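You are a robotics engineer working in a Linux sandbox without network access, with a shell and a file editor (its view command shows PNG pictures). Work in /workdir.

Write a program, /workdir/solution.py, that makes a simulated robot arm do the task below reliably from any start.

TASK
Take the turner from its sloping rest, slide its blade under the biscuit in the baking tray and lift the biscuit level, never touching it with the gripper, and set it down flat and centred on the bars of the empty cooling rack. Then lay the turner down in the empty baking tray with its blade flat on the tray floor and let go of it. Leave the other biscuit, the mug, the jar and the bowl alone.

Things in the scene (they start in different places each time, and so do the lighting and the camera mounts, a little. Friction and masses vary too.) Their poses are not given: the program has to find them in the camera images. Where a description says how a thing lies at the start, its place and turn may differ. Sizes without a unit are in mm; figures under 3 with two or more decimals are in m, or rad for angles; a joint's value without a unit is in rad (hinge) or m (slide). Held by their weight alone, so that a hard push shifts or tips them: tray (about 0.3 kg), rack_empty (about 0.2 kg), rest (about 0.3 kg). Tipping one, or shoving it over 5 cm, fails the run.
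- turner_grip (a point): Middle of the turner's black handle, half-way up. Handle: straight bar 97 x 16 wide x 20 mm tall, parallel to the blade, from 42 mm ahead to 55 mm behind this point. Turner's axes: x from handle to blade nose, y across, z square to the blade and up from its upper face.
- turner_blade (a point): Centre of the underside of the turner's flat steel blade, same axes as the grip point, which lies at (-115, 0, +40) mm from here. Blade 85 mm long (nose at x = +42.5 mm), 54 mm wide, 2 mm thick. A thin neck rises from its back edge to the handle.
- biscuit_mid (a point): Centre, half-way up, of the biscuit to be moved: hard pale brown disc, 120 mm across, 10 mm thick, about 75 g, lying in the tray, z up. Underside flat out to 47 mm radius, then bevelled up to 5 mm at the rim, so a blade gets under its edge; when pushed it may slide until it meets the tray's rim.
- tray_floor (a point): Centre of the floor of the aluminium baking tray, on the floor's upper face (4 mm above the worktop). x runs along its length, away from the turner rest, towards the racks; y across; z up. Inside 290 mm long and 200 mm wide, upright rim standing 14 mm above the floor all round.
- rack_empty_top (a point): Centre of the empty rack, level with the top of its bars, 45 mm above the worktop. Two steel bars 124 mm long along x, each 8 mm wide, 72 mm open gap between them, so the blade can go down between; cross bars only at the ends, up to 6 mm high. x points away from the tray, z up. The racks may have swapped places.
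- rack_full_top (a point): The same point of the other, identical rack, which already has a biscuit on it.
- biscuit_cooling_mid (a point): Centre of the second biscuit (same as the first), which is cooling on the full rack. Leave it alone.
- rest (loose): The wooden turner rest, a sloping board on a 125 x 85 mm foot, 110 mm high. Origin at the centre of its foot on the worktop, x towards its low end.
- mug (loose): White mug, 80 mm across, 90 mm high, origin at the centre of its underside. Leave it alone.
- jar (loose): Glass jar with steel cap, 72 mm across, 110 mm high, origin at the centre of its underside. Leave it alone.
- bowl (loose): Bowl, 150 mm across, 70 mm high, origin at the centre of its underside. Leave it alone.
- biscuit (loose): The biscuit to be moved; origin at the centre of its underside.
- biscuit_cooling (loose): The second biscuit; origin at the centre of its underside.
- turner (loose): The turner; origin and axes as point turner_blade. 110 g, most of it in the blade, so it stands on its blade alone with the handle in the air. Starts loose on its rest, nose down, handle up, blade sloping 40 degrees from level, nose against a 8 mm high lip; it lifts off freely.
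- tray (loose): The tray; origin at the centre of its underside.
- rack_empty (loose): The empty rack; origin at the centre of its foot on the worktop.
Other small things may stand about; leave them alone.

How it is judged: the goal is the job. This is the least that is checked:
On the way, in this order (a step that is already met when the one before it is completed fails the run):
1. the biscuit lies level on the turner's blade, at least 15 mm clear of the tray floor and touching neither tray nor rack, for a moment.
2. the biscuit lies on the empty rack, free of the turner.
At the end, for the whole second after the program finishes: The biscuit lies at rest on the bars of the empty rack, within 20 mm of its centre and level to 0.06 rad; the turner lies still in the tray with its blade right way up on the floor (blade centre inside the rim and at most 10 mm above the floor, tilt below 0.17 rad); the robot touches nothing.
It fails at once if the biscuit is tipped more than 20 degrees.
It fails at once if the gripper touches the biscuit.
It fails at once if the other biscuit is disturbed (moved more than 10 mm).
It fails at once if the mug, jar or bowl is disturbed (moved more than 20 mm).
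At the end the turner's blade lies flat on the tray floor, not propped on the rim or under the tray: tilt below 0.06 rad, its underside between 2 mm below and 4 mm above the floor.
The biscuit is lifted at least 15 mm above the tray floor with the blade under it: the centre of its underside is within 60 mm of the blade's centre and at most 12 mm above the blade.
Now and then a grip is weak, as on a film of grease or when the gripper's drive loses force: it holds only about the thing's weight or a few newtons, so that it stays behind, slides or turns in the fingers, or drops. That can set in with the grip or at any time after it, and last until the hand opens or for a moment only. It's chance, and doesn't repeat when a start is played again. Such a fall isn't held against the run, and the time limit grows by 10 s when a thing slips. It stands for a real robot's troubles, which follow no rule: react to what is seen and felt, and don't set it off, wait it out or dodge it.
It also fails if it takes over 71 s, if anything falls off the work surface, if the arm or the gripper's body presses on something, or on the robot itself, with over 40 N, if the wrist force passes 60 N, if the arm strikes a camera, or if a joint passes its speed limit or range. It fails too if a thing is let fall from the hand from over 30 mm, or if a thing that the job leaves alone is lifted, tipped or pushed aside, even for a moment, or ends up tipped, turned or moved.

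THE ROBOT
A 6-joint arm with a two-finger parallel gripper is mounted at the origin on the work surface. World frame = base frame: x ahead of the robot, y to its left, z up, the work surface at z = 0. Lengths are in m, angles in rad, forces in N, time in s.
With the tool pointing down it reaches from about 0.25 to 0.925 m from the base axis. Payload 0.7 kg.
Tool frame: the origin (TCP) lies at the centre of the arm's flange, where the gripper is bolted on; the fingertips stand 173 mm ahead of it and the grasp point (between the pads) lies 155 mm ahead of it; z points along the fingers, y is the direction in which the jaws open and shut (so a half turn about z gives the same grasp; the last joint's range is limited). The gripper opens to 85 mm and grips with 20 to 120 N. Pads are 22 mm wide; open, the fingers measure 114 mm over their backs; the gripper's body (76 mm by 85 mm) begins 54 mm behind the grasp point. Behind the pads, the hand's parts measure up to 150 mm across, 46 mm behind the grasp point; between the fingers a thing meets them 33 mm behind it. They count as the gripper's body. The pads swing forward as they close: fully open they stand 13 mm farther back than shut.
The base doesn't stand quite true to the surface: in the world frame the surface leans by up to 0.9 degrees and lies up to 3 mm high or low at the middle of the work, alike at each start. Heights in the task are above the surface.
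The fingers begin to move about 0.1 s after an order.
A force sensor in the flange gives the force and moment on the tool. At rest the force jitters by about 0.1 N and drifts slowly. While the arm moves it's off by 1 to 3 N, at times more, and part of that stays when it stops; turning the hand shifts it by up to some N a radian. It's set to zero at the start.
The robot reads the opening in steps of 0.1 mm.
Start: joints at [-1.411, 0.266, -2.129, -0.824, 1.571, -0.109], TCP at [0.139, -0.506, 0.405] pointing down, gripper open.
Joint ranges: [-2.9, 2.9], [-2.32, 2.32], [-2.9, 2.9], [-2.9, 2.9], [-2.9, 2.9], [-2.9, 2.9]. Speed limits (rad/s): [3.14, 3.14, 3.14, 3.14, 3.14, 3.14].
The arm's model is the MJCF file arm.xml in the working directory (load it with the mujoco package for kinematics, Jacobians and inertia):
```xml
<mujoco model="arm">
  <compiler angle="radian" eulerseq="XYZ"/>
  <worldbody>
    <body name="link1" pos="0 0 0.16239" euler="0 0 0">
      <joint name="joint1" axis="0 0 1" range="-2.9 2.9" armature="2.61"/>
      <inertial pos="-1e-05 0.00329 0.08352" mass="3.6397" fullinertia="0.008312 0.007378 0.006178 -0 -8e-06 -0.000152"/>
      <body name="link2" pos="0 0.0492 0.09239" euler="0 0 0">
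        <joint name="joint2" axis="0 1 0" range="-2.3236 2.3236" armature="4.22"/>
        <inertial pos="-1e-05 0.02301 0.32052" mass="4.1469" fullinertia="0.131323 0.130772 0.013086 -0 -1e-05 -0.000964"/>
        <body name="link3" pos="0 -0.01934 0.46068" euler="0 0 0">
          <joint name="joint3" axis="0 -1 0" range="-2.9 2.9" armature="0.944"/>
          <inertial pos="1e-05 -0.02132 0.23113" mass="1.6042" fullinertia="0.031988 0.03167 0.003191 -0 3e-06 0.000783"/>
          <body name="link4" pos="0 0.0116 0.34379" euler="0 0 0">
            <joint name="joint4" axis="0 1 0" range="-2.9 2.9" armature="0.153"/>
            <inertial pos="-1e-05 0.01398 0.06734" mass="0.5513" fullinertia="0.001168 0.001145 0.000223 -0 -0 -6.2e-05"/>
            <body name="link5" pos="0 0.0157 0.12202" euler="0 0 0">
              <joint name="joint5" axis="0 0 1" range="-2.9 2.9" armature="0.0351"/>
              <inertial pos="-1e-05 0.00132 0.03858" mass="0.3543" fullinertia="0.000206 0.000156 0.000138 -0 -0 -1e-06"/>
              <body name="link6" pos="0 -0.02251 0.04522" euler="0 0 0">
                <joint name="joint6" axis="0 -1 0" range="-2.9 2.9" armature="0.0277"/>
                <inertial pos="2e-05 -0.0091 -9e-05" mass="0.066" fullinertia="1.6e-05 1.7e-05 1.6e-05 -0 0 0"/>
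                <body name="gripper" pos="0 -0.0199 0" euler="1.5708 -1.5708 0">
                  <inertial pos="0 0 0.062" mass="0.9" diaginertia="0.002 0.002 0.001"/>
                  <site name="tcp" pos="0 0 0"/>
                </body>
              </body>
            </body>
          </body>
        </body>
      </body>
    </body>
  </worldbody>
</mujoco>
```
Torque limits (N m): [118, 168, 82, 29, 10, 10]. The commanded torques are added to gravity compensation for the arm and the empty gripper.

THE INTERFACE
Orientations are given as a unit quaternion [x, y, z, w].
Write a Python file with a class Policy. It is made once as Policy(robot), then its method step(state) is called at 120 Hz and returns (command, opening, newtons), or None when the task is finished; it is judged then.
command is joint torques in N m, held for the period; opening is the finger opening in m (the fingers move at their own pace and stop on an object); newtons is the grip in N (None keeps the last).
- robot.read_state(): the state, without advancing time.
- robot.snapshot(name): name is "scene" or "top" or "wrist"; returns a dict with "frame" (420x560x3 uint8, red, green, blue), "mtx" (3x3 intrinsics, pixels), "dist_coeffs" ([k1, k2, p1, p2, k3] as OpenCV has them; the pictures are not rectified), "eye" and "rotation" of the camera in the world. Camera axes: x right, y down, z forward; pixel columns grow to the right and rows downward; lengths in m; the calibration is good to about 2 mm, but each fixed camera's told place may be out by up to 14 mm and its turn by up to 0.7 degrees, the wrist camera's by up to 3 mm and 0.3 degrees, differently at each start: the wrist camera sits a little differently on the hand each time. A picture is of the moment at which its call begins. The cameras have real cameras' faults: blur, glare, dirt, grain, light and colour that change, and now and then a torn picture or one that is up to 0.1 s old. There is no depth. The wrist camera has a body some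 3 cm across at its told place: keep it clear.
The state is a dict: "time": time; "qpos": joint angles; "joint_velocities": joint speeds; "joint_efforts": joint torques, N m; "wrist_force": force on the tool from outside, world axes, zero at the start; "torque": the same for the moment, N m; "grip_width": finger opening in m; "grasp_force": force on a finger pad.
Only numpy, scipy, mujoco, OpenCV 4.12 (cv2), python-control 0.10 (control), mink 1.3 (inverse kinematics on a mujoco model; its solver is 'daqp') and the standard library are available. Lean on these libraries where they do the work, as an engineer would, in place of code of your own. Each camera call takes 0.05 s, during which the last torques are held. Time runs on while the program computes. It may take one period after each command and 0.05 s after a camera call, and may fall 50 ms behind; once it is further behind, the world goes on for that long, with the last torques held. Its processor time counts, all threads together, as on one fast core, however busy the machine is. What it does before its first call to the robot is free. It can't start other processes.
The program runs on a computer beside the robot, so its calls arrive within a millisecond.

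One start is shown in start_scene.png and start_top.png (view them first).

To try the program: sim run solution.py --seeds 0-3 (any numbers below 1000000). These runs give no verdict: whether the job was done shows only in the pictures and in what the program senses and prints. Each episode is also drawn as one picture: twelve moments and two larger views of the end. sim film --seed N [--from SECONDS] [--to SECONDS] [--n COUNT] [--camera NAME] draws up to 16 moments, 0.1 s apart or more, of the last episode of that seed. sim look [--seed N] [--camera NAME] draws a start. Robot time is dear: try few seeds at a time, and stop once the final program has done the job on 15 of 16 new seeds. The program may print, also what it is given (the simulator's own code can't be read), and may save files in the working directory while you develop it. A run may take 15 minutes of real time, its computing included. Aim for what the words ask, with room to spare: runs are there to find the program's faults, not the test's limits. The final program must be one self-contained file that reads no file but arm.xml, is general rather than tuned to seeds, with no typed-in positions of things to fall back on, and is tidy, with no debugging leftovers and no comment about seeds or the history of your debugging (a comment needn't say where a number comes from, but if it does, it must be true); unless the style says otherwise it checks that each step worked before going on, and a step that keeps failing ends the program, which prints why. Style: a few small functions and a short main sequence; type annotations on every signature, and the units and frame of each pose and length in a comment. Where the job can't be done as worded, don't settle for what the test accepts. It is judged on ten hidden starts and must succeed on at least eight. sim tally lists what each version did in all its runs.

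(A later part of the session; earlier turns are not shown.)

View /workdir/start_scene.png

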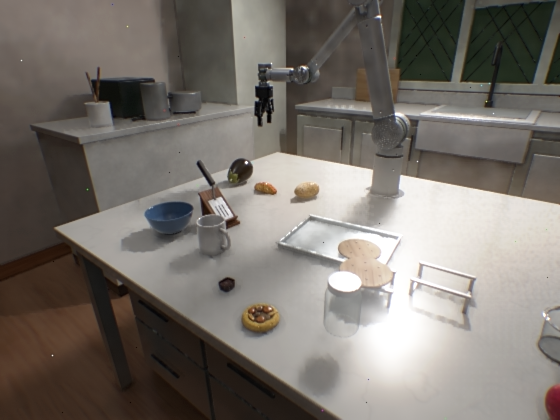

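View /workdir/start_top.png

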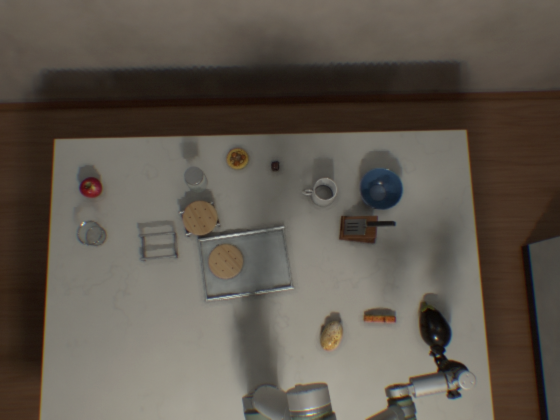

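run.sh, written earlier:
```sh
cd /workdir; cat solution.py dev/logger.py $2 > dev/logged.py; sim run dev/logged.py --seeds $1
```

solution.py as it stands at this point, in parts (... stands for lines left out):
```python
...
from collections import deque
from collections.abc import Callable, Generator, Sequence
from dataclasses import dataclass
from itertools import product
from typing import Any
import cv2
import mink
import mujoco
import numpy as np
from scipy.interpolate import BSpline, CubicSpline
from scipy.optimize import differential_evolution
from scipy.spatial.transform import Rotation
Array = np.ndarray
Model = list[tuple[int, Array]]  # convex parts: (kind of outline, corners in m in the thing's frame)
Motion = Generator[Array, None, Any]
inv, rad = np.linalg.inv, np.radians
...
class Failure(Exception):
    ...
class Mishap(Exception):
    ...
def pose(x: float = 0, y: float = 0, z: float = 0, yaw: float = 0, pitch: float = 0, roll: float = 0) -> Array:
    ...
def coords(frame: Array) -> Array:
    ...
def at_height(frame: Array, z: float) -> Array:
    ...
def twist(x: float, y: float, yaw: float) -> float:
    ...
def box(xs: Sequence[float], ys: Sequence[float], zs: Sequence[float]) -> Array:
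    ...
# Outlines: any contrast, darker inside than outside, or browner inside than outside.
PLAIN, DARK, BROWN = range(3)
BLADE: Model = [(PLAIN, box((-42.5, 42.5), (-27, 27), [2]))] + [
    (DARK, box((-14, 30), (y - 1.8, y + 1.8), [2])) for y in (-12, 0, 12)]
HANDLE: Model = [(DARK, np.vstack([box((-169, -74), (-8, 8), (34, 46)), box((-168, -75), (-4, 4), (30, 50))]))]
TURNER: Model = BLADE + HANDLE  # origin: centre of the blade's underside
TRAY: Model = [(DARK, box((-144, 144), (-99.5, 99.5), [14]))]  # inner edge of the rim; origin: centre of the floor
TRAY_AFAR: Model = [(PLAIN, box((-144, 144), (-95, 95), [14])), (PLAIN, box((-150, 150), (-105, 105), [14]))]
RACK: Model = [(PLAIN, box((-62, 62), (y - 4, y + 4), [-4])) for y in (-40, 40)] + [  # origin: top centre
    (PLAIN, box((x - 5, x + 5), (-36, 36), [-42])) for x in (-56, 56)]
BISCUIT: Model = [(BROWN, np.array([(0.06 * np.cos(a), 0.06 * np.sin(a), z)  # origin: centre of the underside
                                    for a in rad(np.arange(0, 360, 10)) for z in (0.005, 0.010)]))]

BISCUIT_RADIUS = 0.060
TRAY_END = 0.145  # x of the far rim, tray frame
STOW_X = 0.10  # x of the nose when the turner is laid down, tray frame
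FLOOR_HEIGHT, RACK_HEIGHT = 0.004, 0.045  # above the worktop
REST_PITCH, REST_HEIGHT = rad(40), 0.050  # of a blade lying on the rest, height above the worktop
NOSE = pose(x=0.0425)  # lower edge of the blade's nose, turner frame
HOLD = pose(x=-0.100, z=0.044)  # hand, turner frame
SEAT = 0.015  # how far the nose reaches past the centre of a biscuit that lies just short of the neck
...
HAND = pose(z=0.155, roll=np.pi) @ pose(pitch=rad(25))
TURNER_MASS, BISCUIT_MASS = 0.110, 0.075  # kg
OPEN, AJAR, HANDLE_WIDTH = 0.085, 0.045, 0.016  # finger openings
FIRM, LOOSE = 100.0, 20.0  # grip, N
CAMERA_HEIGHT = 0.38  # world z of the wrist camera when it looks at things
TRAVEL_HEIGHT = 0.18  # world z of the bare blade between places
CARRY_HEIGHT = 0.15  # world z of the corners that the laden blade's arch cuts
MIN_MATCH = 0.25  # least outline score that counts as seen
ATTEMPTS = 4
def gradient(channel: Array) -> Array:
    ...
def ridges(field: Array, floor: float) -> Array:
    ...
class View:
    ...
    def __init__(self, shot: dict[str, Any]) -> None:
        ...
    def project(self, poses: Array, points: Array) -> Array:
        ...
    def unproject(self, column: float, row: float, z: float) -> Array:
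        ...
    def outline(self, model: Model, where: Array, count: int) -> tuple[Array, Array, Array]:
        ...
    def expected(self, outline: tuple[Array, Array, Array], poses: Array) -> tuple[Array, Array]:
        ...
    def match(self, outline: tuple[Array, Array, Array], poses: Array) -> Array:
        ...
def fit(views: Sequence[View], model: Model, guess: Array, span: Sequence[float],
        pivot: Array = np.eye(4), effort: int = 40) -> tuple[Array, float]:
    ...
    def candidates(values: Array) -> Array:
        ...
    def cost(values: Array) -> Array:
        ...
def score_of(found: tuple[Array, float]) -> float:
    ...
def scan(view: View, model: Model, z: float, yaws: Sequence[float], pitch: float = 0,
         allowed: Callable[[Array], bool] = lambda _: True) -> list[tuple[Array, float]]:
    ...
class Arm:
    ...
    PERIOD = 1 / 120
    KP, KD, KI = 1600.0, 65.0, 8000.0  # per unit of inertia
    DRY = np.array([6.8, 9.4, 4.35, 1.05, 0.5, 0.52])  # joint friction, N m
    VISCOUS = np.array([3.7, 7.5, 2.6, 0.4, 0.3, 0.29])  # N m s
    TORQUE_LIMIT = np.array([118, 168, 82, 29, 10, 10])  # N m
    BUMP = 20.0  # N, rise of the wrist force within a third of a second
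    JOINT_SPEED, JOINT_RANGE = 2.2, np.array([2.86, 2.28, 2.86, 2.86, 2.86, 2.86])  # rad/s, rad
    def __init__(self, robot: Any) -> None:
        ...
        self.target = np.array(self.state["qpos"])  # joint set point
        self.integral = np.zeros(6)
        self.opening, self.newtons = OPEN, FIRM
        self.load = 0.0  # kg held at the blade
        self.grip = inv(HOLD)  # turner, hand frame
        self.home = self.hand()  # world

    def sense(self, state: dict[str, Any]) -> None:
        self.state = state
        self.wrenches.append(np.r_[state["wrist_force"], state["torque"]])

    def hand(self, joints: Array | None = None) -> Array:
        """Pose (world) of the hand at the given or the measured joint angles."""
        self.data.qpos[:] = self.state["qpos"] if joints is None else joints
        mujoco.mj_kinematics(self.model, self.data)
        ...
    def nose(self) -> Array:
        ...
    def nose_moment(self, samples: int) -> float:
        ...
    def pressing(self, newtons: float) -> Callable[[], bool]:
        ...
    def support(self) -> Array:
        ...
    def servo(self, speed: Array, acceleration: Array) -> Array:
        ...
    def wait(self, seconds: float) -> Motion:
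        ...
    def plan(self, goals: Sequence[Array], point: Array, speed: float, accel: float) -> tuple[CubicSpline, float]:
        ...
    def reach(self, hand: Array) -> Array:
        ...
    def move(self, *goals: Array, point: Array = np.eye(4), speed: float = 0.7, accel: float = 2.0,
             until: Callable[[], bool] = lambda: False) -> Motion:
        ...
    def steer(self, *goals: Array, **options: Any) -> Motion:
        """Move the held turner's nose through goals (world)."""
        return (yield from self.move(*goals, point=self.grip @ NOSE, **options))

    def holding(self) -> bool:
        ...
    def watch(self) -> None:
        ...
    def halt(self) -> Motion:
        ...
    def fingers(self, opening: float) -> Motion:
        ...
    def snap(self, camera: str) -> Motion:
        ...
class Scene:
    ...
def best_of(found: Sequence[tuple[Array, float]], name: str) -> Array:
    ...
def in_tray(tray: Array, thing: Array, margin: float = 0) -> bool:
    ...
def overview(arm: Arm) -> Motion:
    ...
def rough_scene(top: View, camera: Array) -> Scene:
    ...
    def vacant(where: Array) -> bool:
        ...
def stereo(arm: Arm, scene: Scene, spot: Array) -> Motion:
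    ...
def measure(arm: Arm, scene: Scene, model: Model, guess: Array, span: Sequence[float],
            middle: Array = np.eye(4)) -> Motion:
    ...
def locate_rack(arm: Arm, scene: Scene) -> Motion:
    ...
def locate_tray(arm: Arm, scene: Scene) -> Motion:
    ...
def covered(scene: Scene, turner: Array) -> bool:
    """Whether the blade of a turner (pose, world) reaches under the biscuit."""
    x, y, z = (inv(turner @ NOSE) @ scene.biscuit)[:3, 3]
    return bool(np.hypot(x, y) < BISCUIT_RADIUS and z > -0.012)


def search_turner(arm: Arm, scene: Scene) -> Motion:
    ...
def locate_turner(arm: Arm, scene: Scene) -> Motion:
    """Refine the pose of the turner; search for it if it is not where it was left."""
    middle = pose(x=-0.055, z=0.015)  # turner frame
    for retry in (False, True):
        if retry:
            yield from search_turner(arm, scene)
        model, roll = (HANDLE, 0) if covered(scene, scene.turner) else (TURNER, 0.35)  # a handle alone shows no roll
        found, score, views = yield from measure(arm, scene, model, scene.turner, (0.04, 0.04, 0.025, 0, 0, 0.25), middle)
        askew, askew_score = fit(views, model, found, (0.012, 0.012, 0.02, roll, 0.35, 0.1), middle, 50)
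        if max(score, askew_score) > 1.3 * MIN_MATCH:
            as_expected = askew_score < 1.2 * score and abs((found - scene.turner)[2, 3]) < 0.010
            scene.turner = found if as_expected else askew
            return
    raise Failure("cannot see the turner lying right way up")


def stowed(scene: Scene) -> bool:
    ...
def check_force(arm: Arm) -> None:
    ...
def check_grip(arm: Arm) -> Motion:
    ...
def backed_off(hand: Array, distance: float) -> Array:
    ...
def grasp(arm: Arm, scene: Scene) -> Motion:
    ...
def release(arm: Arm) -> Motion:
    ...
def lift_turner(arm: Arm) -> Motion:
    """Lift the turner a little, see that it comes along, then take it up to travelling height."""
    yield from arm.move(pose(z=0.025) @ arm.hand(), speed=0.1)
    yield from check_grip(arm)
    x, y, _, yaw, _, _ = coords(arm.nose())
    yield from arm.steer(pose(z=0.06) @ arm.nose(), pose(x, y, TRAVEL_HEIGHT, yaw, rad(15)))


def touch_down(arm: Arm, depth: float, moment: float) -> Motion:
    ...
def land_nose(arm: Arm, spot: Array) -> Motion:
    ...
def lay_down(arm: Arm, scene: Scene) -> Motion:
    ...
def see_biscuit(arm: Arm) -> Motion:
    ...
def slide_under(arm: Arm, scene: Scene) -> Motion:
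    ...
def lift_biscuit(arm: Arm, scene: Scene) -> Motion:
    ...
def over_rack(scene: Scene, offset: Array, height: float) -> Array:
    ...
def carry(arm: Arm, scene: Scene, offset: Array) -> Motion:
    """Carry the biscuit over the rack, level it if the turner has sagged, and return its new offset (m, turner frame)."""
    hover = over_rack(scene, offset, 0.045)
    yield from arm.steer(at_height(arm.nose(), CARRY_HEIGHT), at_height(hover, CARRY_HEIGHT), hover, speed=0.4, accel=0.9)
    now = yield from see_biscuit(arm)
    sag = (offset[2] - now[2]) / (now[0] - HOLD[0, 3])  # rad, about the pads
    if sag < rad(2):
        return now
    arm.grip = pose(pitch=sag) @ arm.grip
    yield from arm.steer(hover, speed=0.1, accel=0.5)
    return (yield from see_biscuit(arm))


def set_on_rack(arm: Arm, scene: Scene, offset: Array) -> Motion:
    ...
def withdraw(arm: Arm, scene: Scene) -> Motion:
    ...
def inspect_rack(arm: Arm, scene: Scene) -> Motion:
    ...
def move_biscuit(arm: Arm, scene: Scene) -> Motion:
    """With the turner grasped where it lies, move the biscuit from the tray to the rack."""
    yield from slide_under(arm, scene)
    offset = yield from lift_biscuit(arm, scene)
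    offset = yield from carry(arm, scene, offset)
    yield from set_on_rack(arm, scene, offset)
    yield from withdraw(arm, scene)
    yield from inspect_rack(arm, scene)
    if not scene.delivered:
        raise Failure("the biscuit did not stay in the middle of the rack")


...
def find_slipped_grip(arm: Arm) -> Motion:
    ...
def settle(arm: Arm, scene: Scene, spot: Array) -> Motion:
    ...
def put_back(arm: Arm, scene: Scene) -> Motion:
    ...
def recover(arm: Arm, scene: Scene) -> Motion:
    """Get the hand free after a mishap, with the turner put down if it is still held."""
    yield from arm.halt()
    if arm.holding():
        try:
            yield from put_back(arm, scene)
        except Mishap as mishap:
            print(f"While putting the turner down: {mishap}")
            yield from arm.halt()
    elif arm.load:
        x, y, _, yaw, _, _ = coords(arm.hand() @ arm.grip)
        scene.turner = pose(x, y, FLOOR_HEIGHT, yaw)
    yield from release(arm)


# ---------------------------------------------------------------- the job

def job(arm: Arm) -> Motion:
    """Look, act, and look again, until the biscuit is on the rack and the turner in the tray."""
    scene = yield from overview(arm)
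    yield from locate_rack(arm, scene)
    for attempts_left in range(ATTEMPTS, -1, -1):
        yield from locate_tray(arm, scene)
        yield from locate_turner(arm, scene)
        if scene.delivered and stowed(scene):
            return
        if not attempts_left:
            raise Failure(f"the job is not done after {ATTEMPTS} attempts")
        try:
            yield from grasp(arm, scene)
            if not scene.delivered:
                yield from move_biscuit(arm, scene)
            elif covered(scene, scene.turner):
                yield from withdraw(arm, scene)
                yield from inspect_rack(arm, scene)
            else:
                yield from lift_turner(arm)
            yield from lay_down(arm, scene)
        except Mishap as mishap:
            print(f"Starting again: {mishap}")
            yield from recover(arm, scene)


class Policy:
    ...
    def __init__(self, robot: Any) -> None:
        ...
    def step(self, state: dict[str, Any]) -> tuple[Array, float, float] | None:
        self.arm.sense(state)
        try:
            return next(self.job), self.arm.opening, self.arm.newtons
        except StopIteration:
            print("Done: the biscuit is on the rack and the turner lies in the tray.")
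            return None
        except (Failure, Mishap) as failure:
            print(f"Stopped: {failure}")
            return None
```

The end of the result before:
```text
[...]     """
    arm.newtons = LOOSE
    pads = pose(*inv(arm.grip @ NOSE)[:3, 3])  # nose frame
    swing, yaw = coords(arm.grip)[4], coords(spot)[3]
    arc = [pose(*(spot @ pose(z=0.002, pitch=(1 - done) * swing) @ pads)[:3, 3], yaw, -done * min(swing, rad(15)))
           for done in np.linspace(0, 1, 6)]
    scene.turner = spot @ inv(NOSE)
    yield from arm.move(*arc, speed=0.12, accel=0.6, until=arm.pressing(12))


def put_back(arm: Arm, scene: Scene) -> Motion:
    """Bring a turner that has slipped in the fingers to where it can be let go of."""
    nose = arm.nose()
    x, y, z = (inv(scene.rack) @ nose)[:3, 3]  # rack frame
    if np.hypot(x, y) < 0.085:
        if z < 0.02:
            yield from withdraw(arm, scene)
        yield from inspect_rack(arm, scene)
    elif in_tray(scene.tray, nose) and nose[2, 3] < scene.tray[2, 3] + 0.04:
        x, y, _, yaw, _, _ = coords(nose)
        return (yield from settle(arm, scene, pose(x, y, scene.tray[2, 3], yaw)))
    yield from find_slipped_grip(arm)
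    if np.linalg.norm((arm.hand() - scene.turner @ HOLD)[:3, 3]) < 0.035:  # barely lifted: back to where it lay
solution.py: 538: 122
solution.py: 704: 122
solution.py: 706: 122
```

```bash
cd /workdir; python - <<'E'
exec(open('dev/ed.py').read())
rep('raise Failure("the biscuit did not stay in the middle of the rack")','raise Mishap("the biscuit is not seen in the middle of the rack")')
rep("and z > -0.012)","and z > -0.007)")
rep("TRAVEL_HEIGHT, yaw, rad(15)))","TRAVEL_HEIGHT, yaw, rad(25)))")
rep('"""Move the held turner\'s nose through goals (world)."""','"""Move the held turner\'s nose by goals (world), as `move` does."""')
rep('''    middle = pose(x=-0.055, z=0.015)  # turner frame
''','''    middle, span = pose(x=-0.055, z=0.015), (0.04, 0.04, 0.025, 0, 0, 0.25)  # turner frame
''')
rep("scene.turner, (0.04, 0.04, 0.025, 0, 0, 0.25), middle)","scene.turner, span, middle)")
rep('"""Carry the biscuit over the rack, level it if the turner has sagged, and return its new offset (m, turner frame)."""','"""Carry the biscuit over the rack, level it if the turner sagged, and return its offset (m, turner frame)."""')
rep("at_height(hover, CARRY_HEIGHT), hover, speed=0.4, accel=0.9)","at_height(hover, CARRY_HEIGHT), hover,\n                         speed=0.4, accel=0.9)")
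rep('''    def sense(self, state: dict[str, Any]) -> None:
''','''    def sense(self, state: dict[str, Any]) -> None:
        """Take in the robot's latest state."""
''')
rep("TRAY_AFAR: Model","# The rim as the top camera shows it, too coarsely to tell light from dark.\nTRAY_AFAR: Model")
rep('''        if scene.delivered and stowed(scene):
            return
''','''        if scene.delivered and stowed(scene):
            miss = np.linalg.norm((scene.biscuit - scene.rack)[:2, 3])  # m
            print(f"Done: the biscuit lies {1000 * miss:.0f} mm from the rack's centre, the turner flat in the tray.")
            return
''')
rep('''            print("Done: the biscuit is on the rack and the turner lies in the tray.")
''','')
between('''        try:
            yield from grasp(arm, scene)''',"        except Mishap as mishap:\n            print(f\"Starting",'''        try:
            yield from attempt(arm, scene)
''')
rep('''def job(arm''','''def attempt(arm: Arm, scene: Scene) -> Motion:
    """Take the turner from where it lies and do what remains of the job."""
    yield from grasp(arm, scene)
    if not scene.delivered:
        yield from move_biscuit(arm, scene)
    elif covered(scene, scene.turner):
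        yield from withdraw(arm, scene)
        yield from inspect_rack(arm, scene)
    else:
        yield from lift_turner(arm)
    yield from lay_down(arm, scene)


def job(arm''')
save()
E
awk 'length>120{print FNR": "length}' solution.py; tail -62 solution.py; sim run solution.py --seeds 1000-1003
```

```text
        try:
            yield from put_back(arm, scene)
        except Mishap as mishap:
            print(f"While putting the turner down: {mishap}")
            yield from arm.halt()
    elif arm.load:
        x, y, _, yaw, _, _ = coords(arm.hand() @ arm.grip)
        scene.turner = pose(x, y, FLOOR_HEIGHT, yaw)
    yield from release(arm)


# ---------------------------------------------------------------- the job

def attempt(arm: Arm, scene: Scene) -> Motion:
    """Take the turner from where it lies and do what remains of the job."""
    yield from grasp(arm, scene)
    if not scene.delivered:
        yield from move_biscuit(arm, scene)
    elif covered(scene, scene.turner):
        yield from withdraw(arm, scene)
        yield from inspect_rack(arm, scene)
    else:
        yield from lift_turner(arm)
    yield from lay_down(arm, scene)


def job(arm: Arm) -> Motion:
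    """Look, act, and look again, until the biscuit is on the rack and the turner in the tray."""
    scene = yield from overview(arm)
    yield from locate_rack(arm, scene)
    for attempts_left in range(ATTEMPTS, -1, -1):
        yield from locate_tray(arm, scene)
        yield from locate_turner(arm, scene)
        if scene.delivered and stowed(scene):
            miss = np.linalg.norm((scene.biscuit - scene.rack)[:2, 3])  # m
            print(f"Done: the biscuit lies {1000 * miss:.0f} mm from the rack's centre, the turner flat in the tray.")
            return
        if not attempts_left:
            raise Failure(f"the job is not done after {ATTEMPTS} attempts")
        try:
            yield from attempt(arm, scene)
        except Mishap as mishap:
            print(f"Starting again: {mishap}")
            yield from recover(arm, scene)


class Policy:
    """Runs the job, one control period per step."""

    def __init__(self, robot: Any) -> None:
        self.arm = Arm(robot)
        self.job = job(self.arm)

    def step(self, state: dict[str, Any]) -> tuple[Array, float, float] | None:
        self.arm.sense(state)
        try:
            return next(self.job), self.arm.opening, self.arm.newtons
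        except StopIteration:
            return None
        except (Failure, Mishap) as failure:
            print(f"Stopped: {failure}")
            return None
seed 1000: ran (33.09 s, 4.03 s of it while the program computed)
  peaks (forces smoothed over 0.04 s; joint_speed as a share of its limit): {'wrist_N': 10.38, 'joint_speed': 0.68}
  printed:
    Starting again: the turner has slipped in the fingers
    Stopped: cannot see the turner lying right way up
seed 1001: ran (37.97 s, 1.36 s of it while the program computed)
  peaks (forces smoothed over 0.04 s; joint_speed as a share of its limit): {'wrist_N': 6.95, 'joint_speed': 0.61}
  printed:
    Done: the biscuit lies 3 mm from the rack's centre, the turner flat in the tray.
seed 1002: ran (36.48 s, 1.35 s of it while the program computed)
  peaks (forces smoothed over 0.04 s; joint_speed as a share of its limit): {'wrist_N': 7.31, 'joint_speed': 0.59}
  printed:
    Done: the biscuit lies 1 mm from the rack's centre, the turner flat in the tray.
seed 1003: ran (36.43 s, 1.23 s of it while the program computed)
  peaks (forces smoothed over 0.04 s; joint_speed as a share of its limit): {'wrist_N': 6.78, 'joint_speed': 0.45}
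  printed:
    Done: the biscuit lies 0 mm from the rack's centre, the turner flat in the tray.
seed 1000 drawn, picture: /workdir/pics/film_24_1000.png
seed 1001 drawn, picture: /workdir/pics/film_24_1001.png
seed 1002 drawn, picture: /workdir/pics/film_24_1002.png
seed 1003 drawn, picture: /workdir/pics/film_24_1003.png
4 run
```

View /workdir/pics/film_24_1000.png

```bash
cd /workdir; sim film --seed 1000 --from 11 --to 20 --n 16 --camera wrist
```

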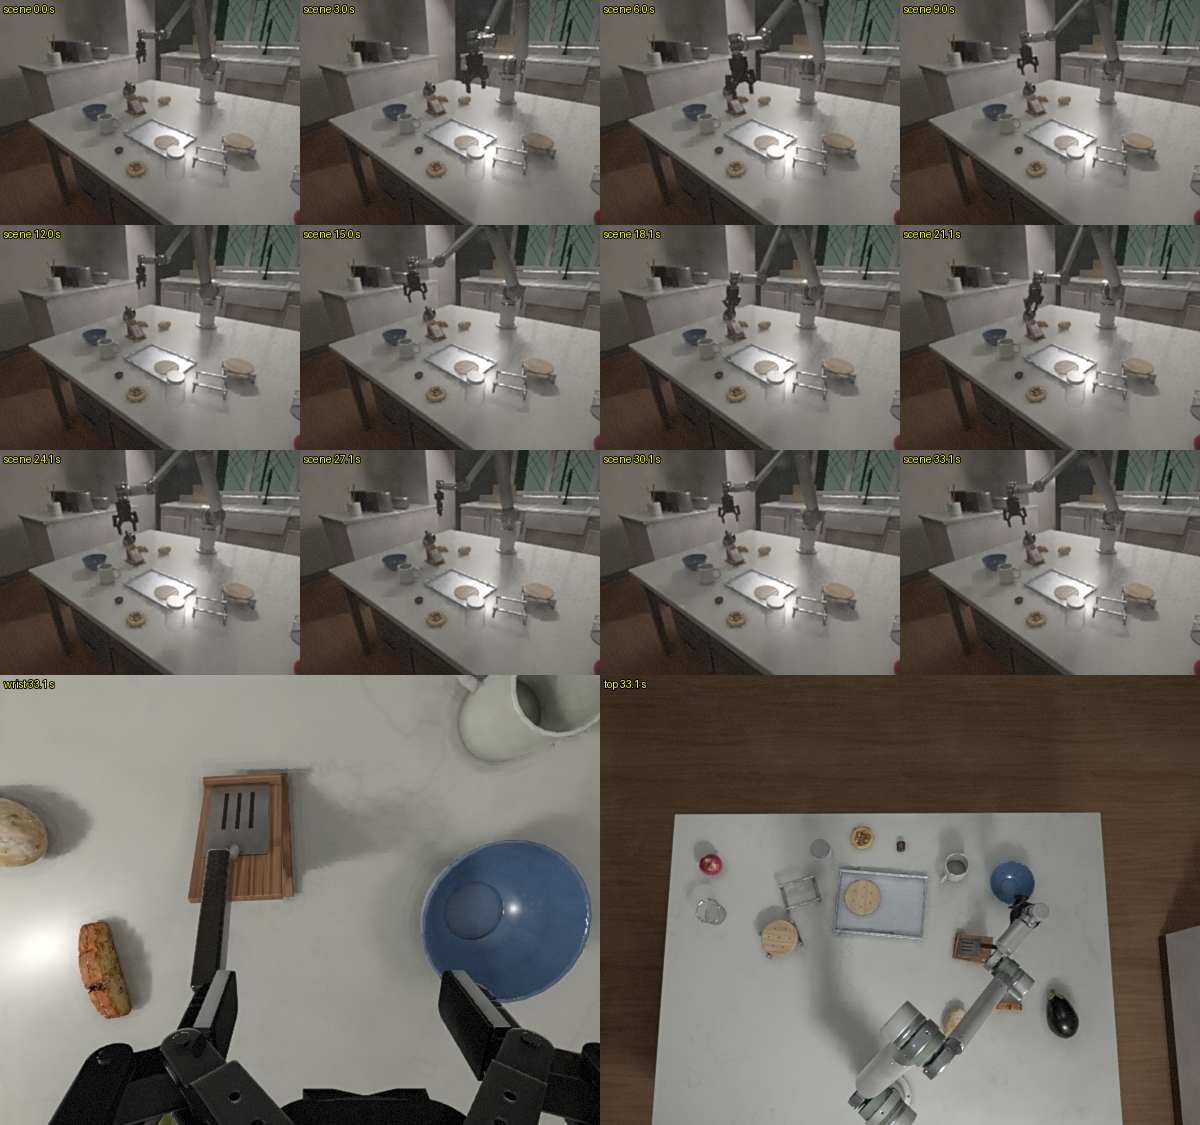

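```text
picture: /workdir/pics/part_4_1000.png
```

```bash
cd /workdir; bash dev/run.sh 1000; python dev/show.py -1
```

View /workdir/m.png

```text
seed 1000: ran (37.11 s, 3.5 s of it while the program computed)
  peaks (forces smoothed over 0.04 s; joint_speed as a share of its limit): {'wrist_N': 9.16, 'joint_speed': 0.68}
  printed:
    0.0 overview
    0.4 locate_rack
       fit RACK [655.8 292.2  54.4 107.1   0.    0. ] s=0.44 vs guess [ 0.5 -0.1 -0.2  0.   0.   0. ]
    5.0 locate_tray
       fit BISCUIT [645.2  83.4   7.8  84.4   0.    0. ] s=0.78 vs guess [-15.1 -24.3   3.8  -0.    0.    0. ]
       fit TRAY [621.4  21.7   7.8  85.    0.    0. ] s=0.59 vs guess [-18.8  18.5   0.    0.6   0.    0. ]
       -> biscuit in tray [ 63.5 -18.4   0. ]
    7.0 locate_turner
       fit TURNER [ 475.3 -260.3   56.1   80.1   38.8   -2.2] s=0.33 vs guess [-3.2 -3.1  2.2 -0.4 -1.2 -2.9]
       -> [ 472.5 -258.7   52.5   80.7   40.     1.1] [0.31, 0.31, 0.33]
    9.2 attempt
    9.2 grasp
    11.0 slide_under
    11.0 lift_turner
    11.5 check_grip
       fit BLADE [ 471.4 -261.    76.6   80.7   41.4    1.1] s=0.27 vs guess [-1.   0.9 -2.3  0.   1.3 -0. ]
    Starting again: the turner has slipped in the fingers
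    12.0 recover
    12.6 put_back
    12.6 find_slipped_grip
       fit BLADE [ 459.7 -343.3   35.5   92.4   86.3   12.4] s=0.22 vs guess [ 44.5  -2.5  31.9   0.  -13.7   0. ]
    14.6 release
    15.6 locate_tray
       fit BISCUIT [630.7 100.3  19.8  85.    0.    0. ] s=0.15 vs guess [ 19.1 -27.5  12.   -0.    0.    0. ]
       fit TRAY [621.4  22.4   7.5  85.    0.    0. ] s=0.65 vs guess [ 0.7  0.   0.  -0.1  0.   0. ]
       -> biscuit in tray [ 62.9 -18.2   0. ]
    17.5 locate_turner
       fit TURNER [ 474.1 -267.6   55.6   78.5   38.8   -1.8] s=0.33 vs guess [-0.5 -3.7  1.8 -1.1 -1.2 -1.5]
       -> [ 470.4 -267.7   54.    79.9   40.     0.6] [0.31, 0.31, 0.33]
    19.8 attempt
    19.8 grasp
    21.5 slide_under
    21.5 lift_turner
    22.0 check_grip
       fit BLADE [ 469.6 -275.4   66.5   80.    48.7    0.6] s=0.27 vs guess [  2.3  -0.6 -14.6   0.    8.7  -0. ]
    Starting again: the turner has slipped in the fingers
    22.4 recover
    23.0 put_back
    23.0 find_slipped_grip
       fit BLADE [ 455.4 -368.1   96.5 -106.1   85.7  174.4] s=0.17 vs guess [-11.4  -3.1   5.7   0.   -5.8  -0. ]
    24.9 release
    25.9 locate_tray
       fit BISCUIT [637.   85.9  -4.3  85.    0.    0. ] s=0.17 vs guess [  4.6 -35.  -11.8  -0.    0.    0. ]
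       fit TRAY [621.4  22.1   7.6  85.    0.    0. ] s=0.64 vs guess [-0.3 -0.   0.   0.   0.   0. ]
       -> biscuit in tray [ 63.1 -18.3   0. ]
    27.8 locate_turner
    30.0 search_turner
       fit TURNER [ 471.3 -274.8   56.1   78.8   38.7   -1.6] s=0.31 vs guess [-3.8 -2.1  2.6 -0.5 -1.3 -1.5]
       fit TURNER [ 472.7 -274.8   55.4   78.3   38.7   -2.4] s=0.32 vs guess [-2.8 -3.5  2.5 -0.5 -1.3 -3.5]
    Stopped: cannot see the turner lying right way up
    dev/data/run_1799219485106928394.pkl
seed 1000 drawn, picture: /workdir/pics/film_25_1000.png
1 run
```

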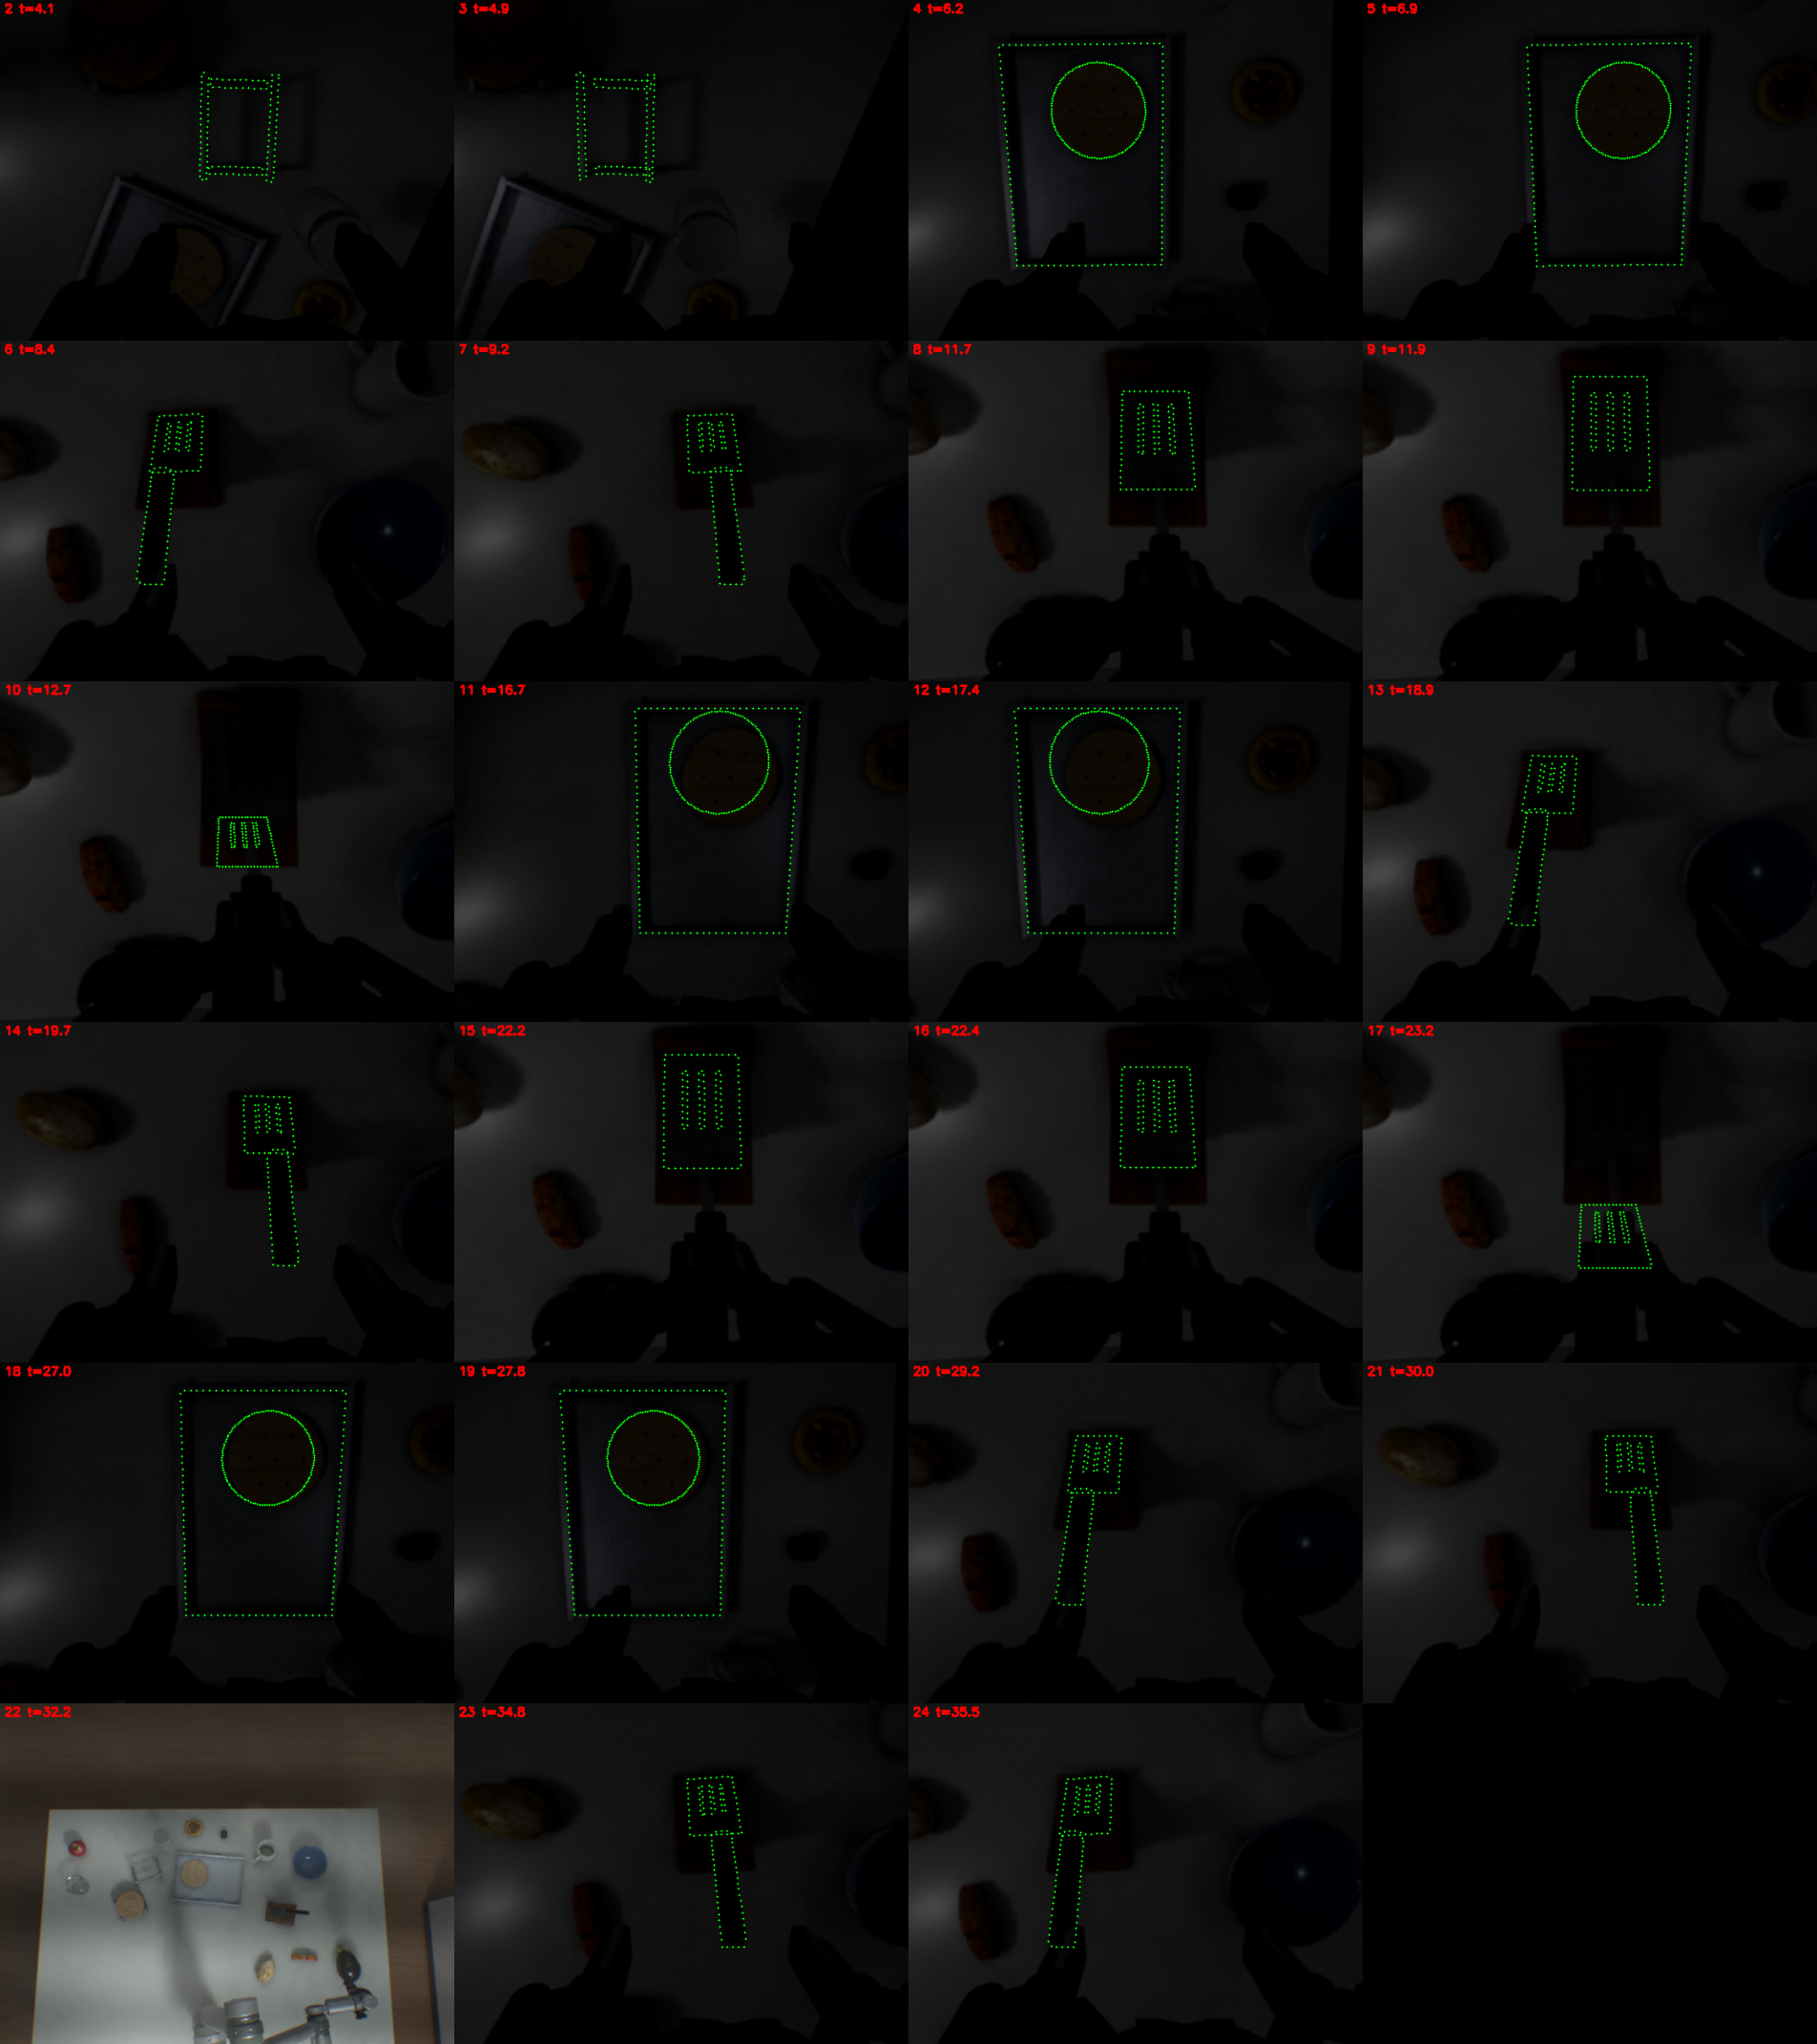

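```bash
cd /workdir; python - <<'E'
import pickle,glob,cv2,numpy as np
for f in sorted(glob.glob('dev/data/run*')):
    D=pickle.load(open(f,'rb'));print(f[-12:],[int(np.median(s['frame'])) for s in D['shots']])
S=D['shots'];print(S[8]['frame'][80,280:340].T)
g=lambda s:cv2.resize((np.clip(cv2.GaussianBlur(s['frame'][:300,180:440,::-1].astype(np.float32),(0,0),1.)/25,0,1)**.6*255).astype(np.uint8),None,fx=1.8,fy=1.8)
cv2.imwrite('m.png',np.hstack([g(S[i]) for i in(6,7,8,15)]))
E
```

View /workdir/m.png

```text
00622997.pkl [154, 92, 149, 152, 128, 138, 157, 166, 189, 144, 140, 162, 144, 141, 134]
58571440.pkl [157, 60, 169, 178, 149, 152, 182, 183, 175, 180, 157, 154, 171, 169, 171, 121, 158, 161, 157, 159, 155, 156, 166, 160, 160, 154, 154, 157, 165, 160, 166, 156, 157, 157]
76703456.pkl [16, 85, 14, 14, 15, 15, 16, 15, 15, 15, 21, 22, 15, 19, 14, 14, 15, 14, 86, 15, 15]
80932754.pkl [138, 79, 126, 124, 131, 126, 145, 149, 136, 134, 98, 129, 134, 129, 129, 124, 129, 127]
85012643.pkl [113, 66, 112, 112, 112, 108, 116, 123, 129, 119, 115, 119, 124, 123, 109, 106, 109, 100]
17059331.pkl [157, 60, 169, 167, 141, 160, 185, 194, 182, 186, 146, 153, 183, 187, 177, 175, 174, 166, 168, 120, 188, 159, 153, 154, 155, 156]
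42434170.pkl [113, 66, 112, 112, 108, 110, 116, 116, 136, 118, 114, 115, 120, 127, 118, 110, 114, 116, 112]
46473809.pkl [94, 98, 108, 108, 100, 103, 101, 100, 104, 112, 110, 108, 113, 115, 123, 115, 114, 109, 101, 101, 104]
84479941.pkl [120, 75, 123, 125, 117, 113, 144, 128, 129, 132, 135, 135, 137, 138, 142, 137, 119, 116, 118, 111]
71262996.pkl [108, 72, 109, 111, 100, 113, 119, 123, 134, 108, 108, 119, 123, 126, 105, 105, 112, 110, 118, 116, 120, 109, 107, 100, 105]
71305696.pkl [14, 104, 12, 11, 11, 11, 13, 17, 14, 14, 15, 17, 17, 17, 11, 11, 12, 11, 16, 15, 17, 12, 12, 13, 12]
87396420.pkl [64, 100, 62, 56, 54, 52, 67, 67, 60, 62, 59, 59, 60, 55, 54, 57, 56, 57, 59, 59, 64, 67, 64, 56, 53, 53, 55]
32514052.pkl [70, 87, 74, 70, 70, 63, 84, 83, 97, 71, 68, 69, 63, 65, 66, 66, 68, 73, 66, 64, 64, 65, 83, 77, 72, 69, 65, 63, 67]
36344075.pkl [141, 90, 121, 121, 120, 120, 142, 134, 104, 135, 131, 120, 124, 118, 129, 131, 132, 125, 125, 131, 112, 130, 140, 121, 123, 125, 124]
38418667.pkl [112, 61, 100, 99, 99, 99, 130, 119, 101, 114, 117, 114, 94, 110, 103, 104, 121, 112, 115, 112, 110, 103, 115, 116, 115, 115, 103, 101, 101, 100]
09348696.pkl [128, 98, 126, 123, 115, 120, 156, 153, 130, 123, 116, 124, 129, 127, 130, 99]
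84420182.pkl [114, 131, 107, 106, 110, 109, 124, 110, 108, 104, 117, 117, 123, 123, 121, 119, 111, 110, 110]
06928394.pkl [12, 75, 9, 8, 11, 11, 15, 15, 14, 15, 15, 10, 10, 16, 14, 15, 14, 14, 10, 10, 13, 14, 74, 13, 15]
[[4 1 0 0 0 0 0 0 0 0 3 0 0 2 1 0 1 0 0 1 0 0 0 0 0 0 0 0 0 0 0 0 0 2 2 5
  0 2 3 0 0 2 2 0 0 0 0 0 0 0 0 0 0 0 3 3 2 0 1 1]
 [2 0 0 0 0 0 0 0 0 0 0 0 0 0 0 0 0 0 0 0 0 0 0 0 0 0 0 0 0 0 0 0 0 2 2 3
  0 0 3 0 0 1 2 0 0 0 0 0 0 0 0 0 0 0 2 3 0 0 2 1]
 [3 0 0 0 0 0 0 0 0 0 2 0 0 0 2 0 1 0 0 1 0 0 0 0 0 0 0 0 0 0 0 0 0 2 2 5
  1 2 4 1 0 1 2 0 0 0 0 0 0 0 0 0 0 0 2 3 2 0 2 0]]
```

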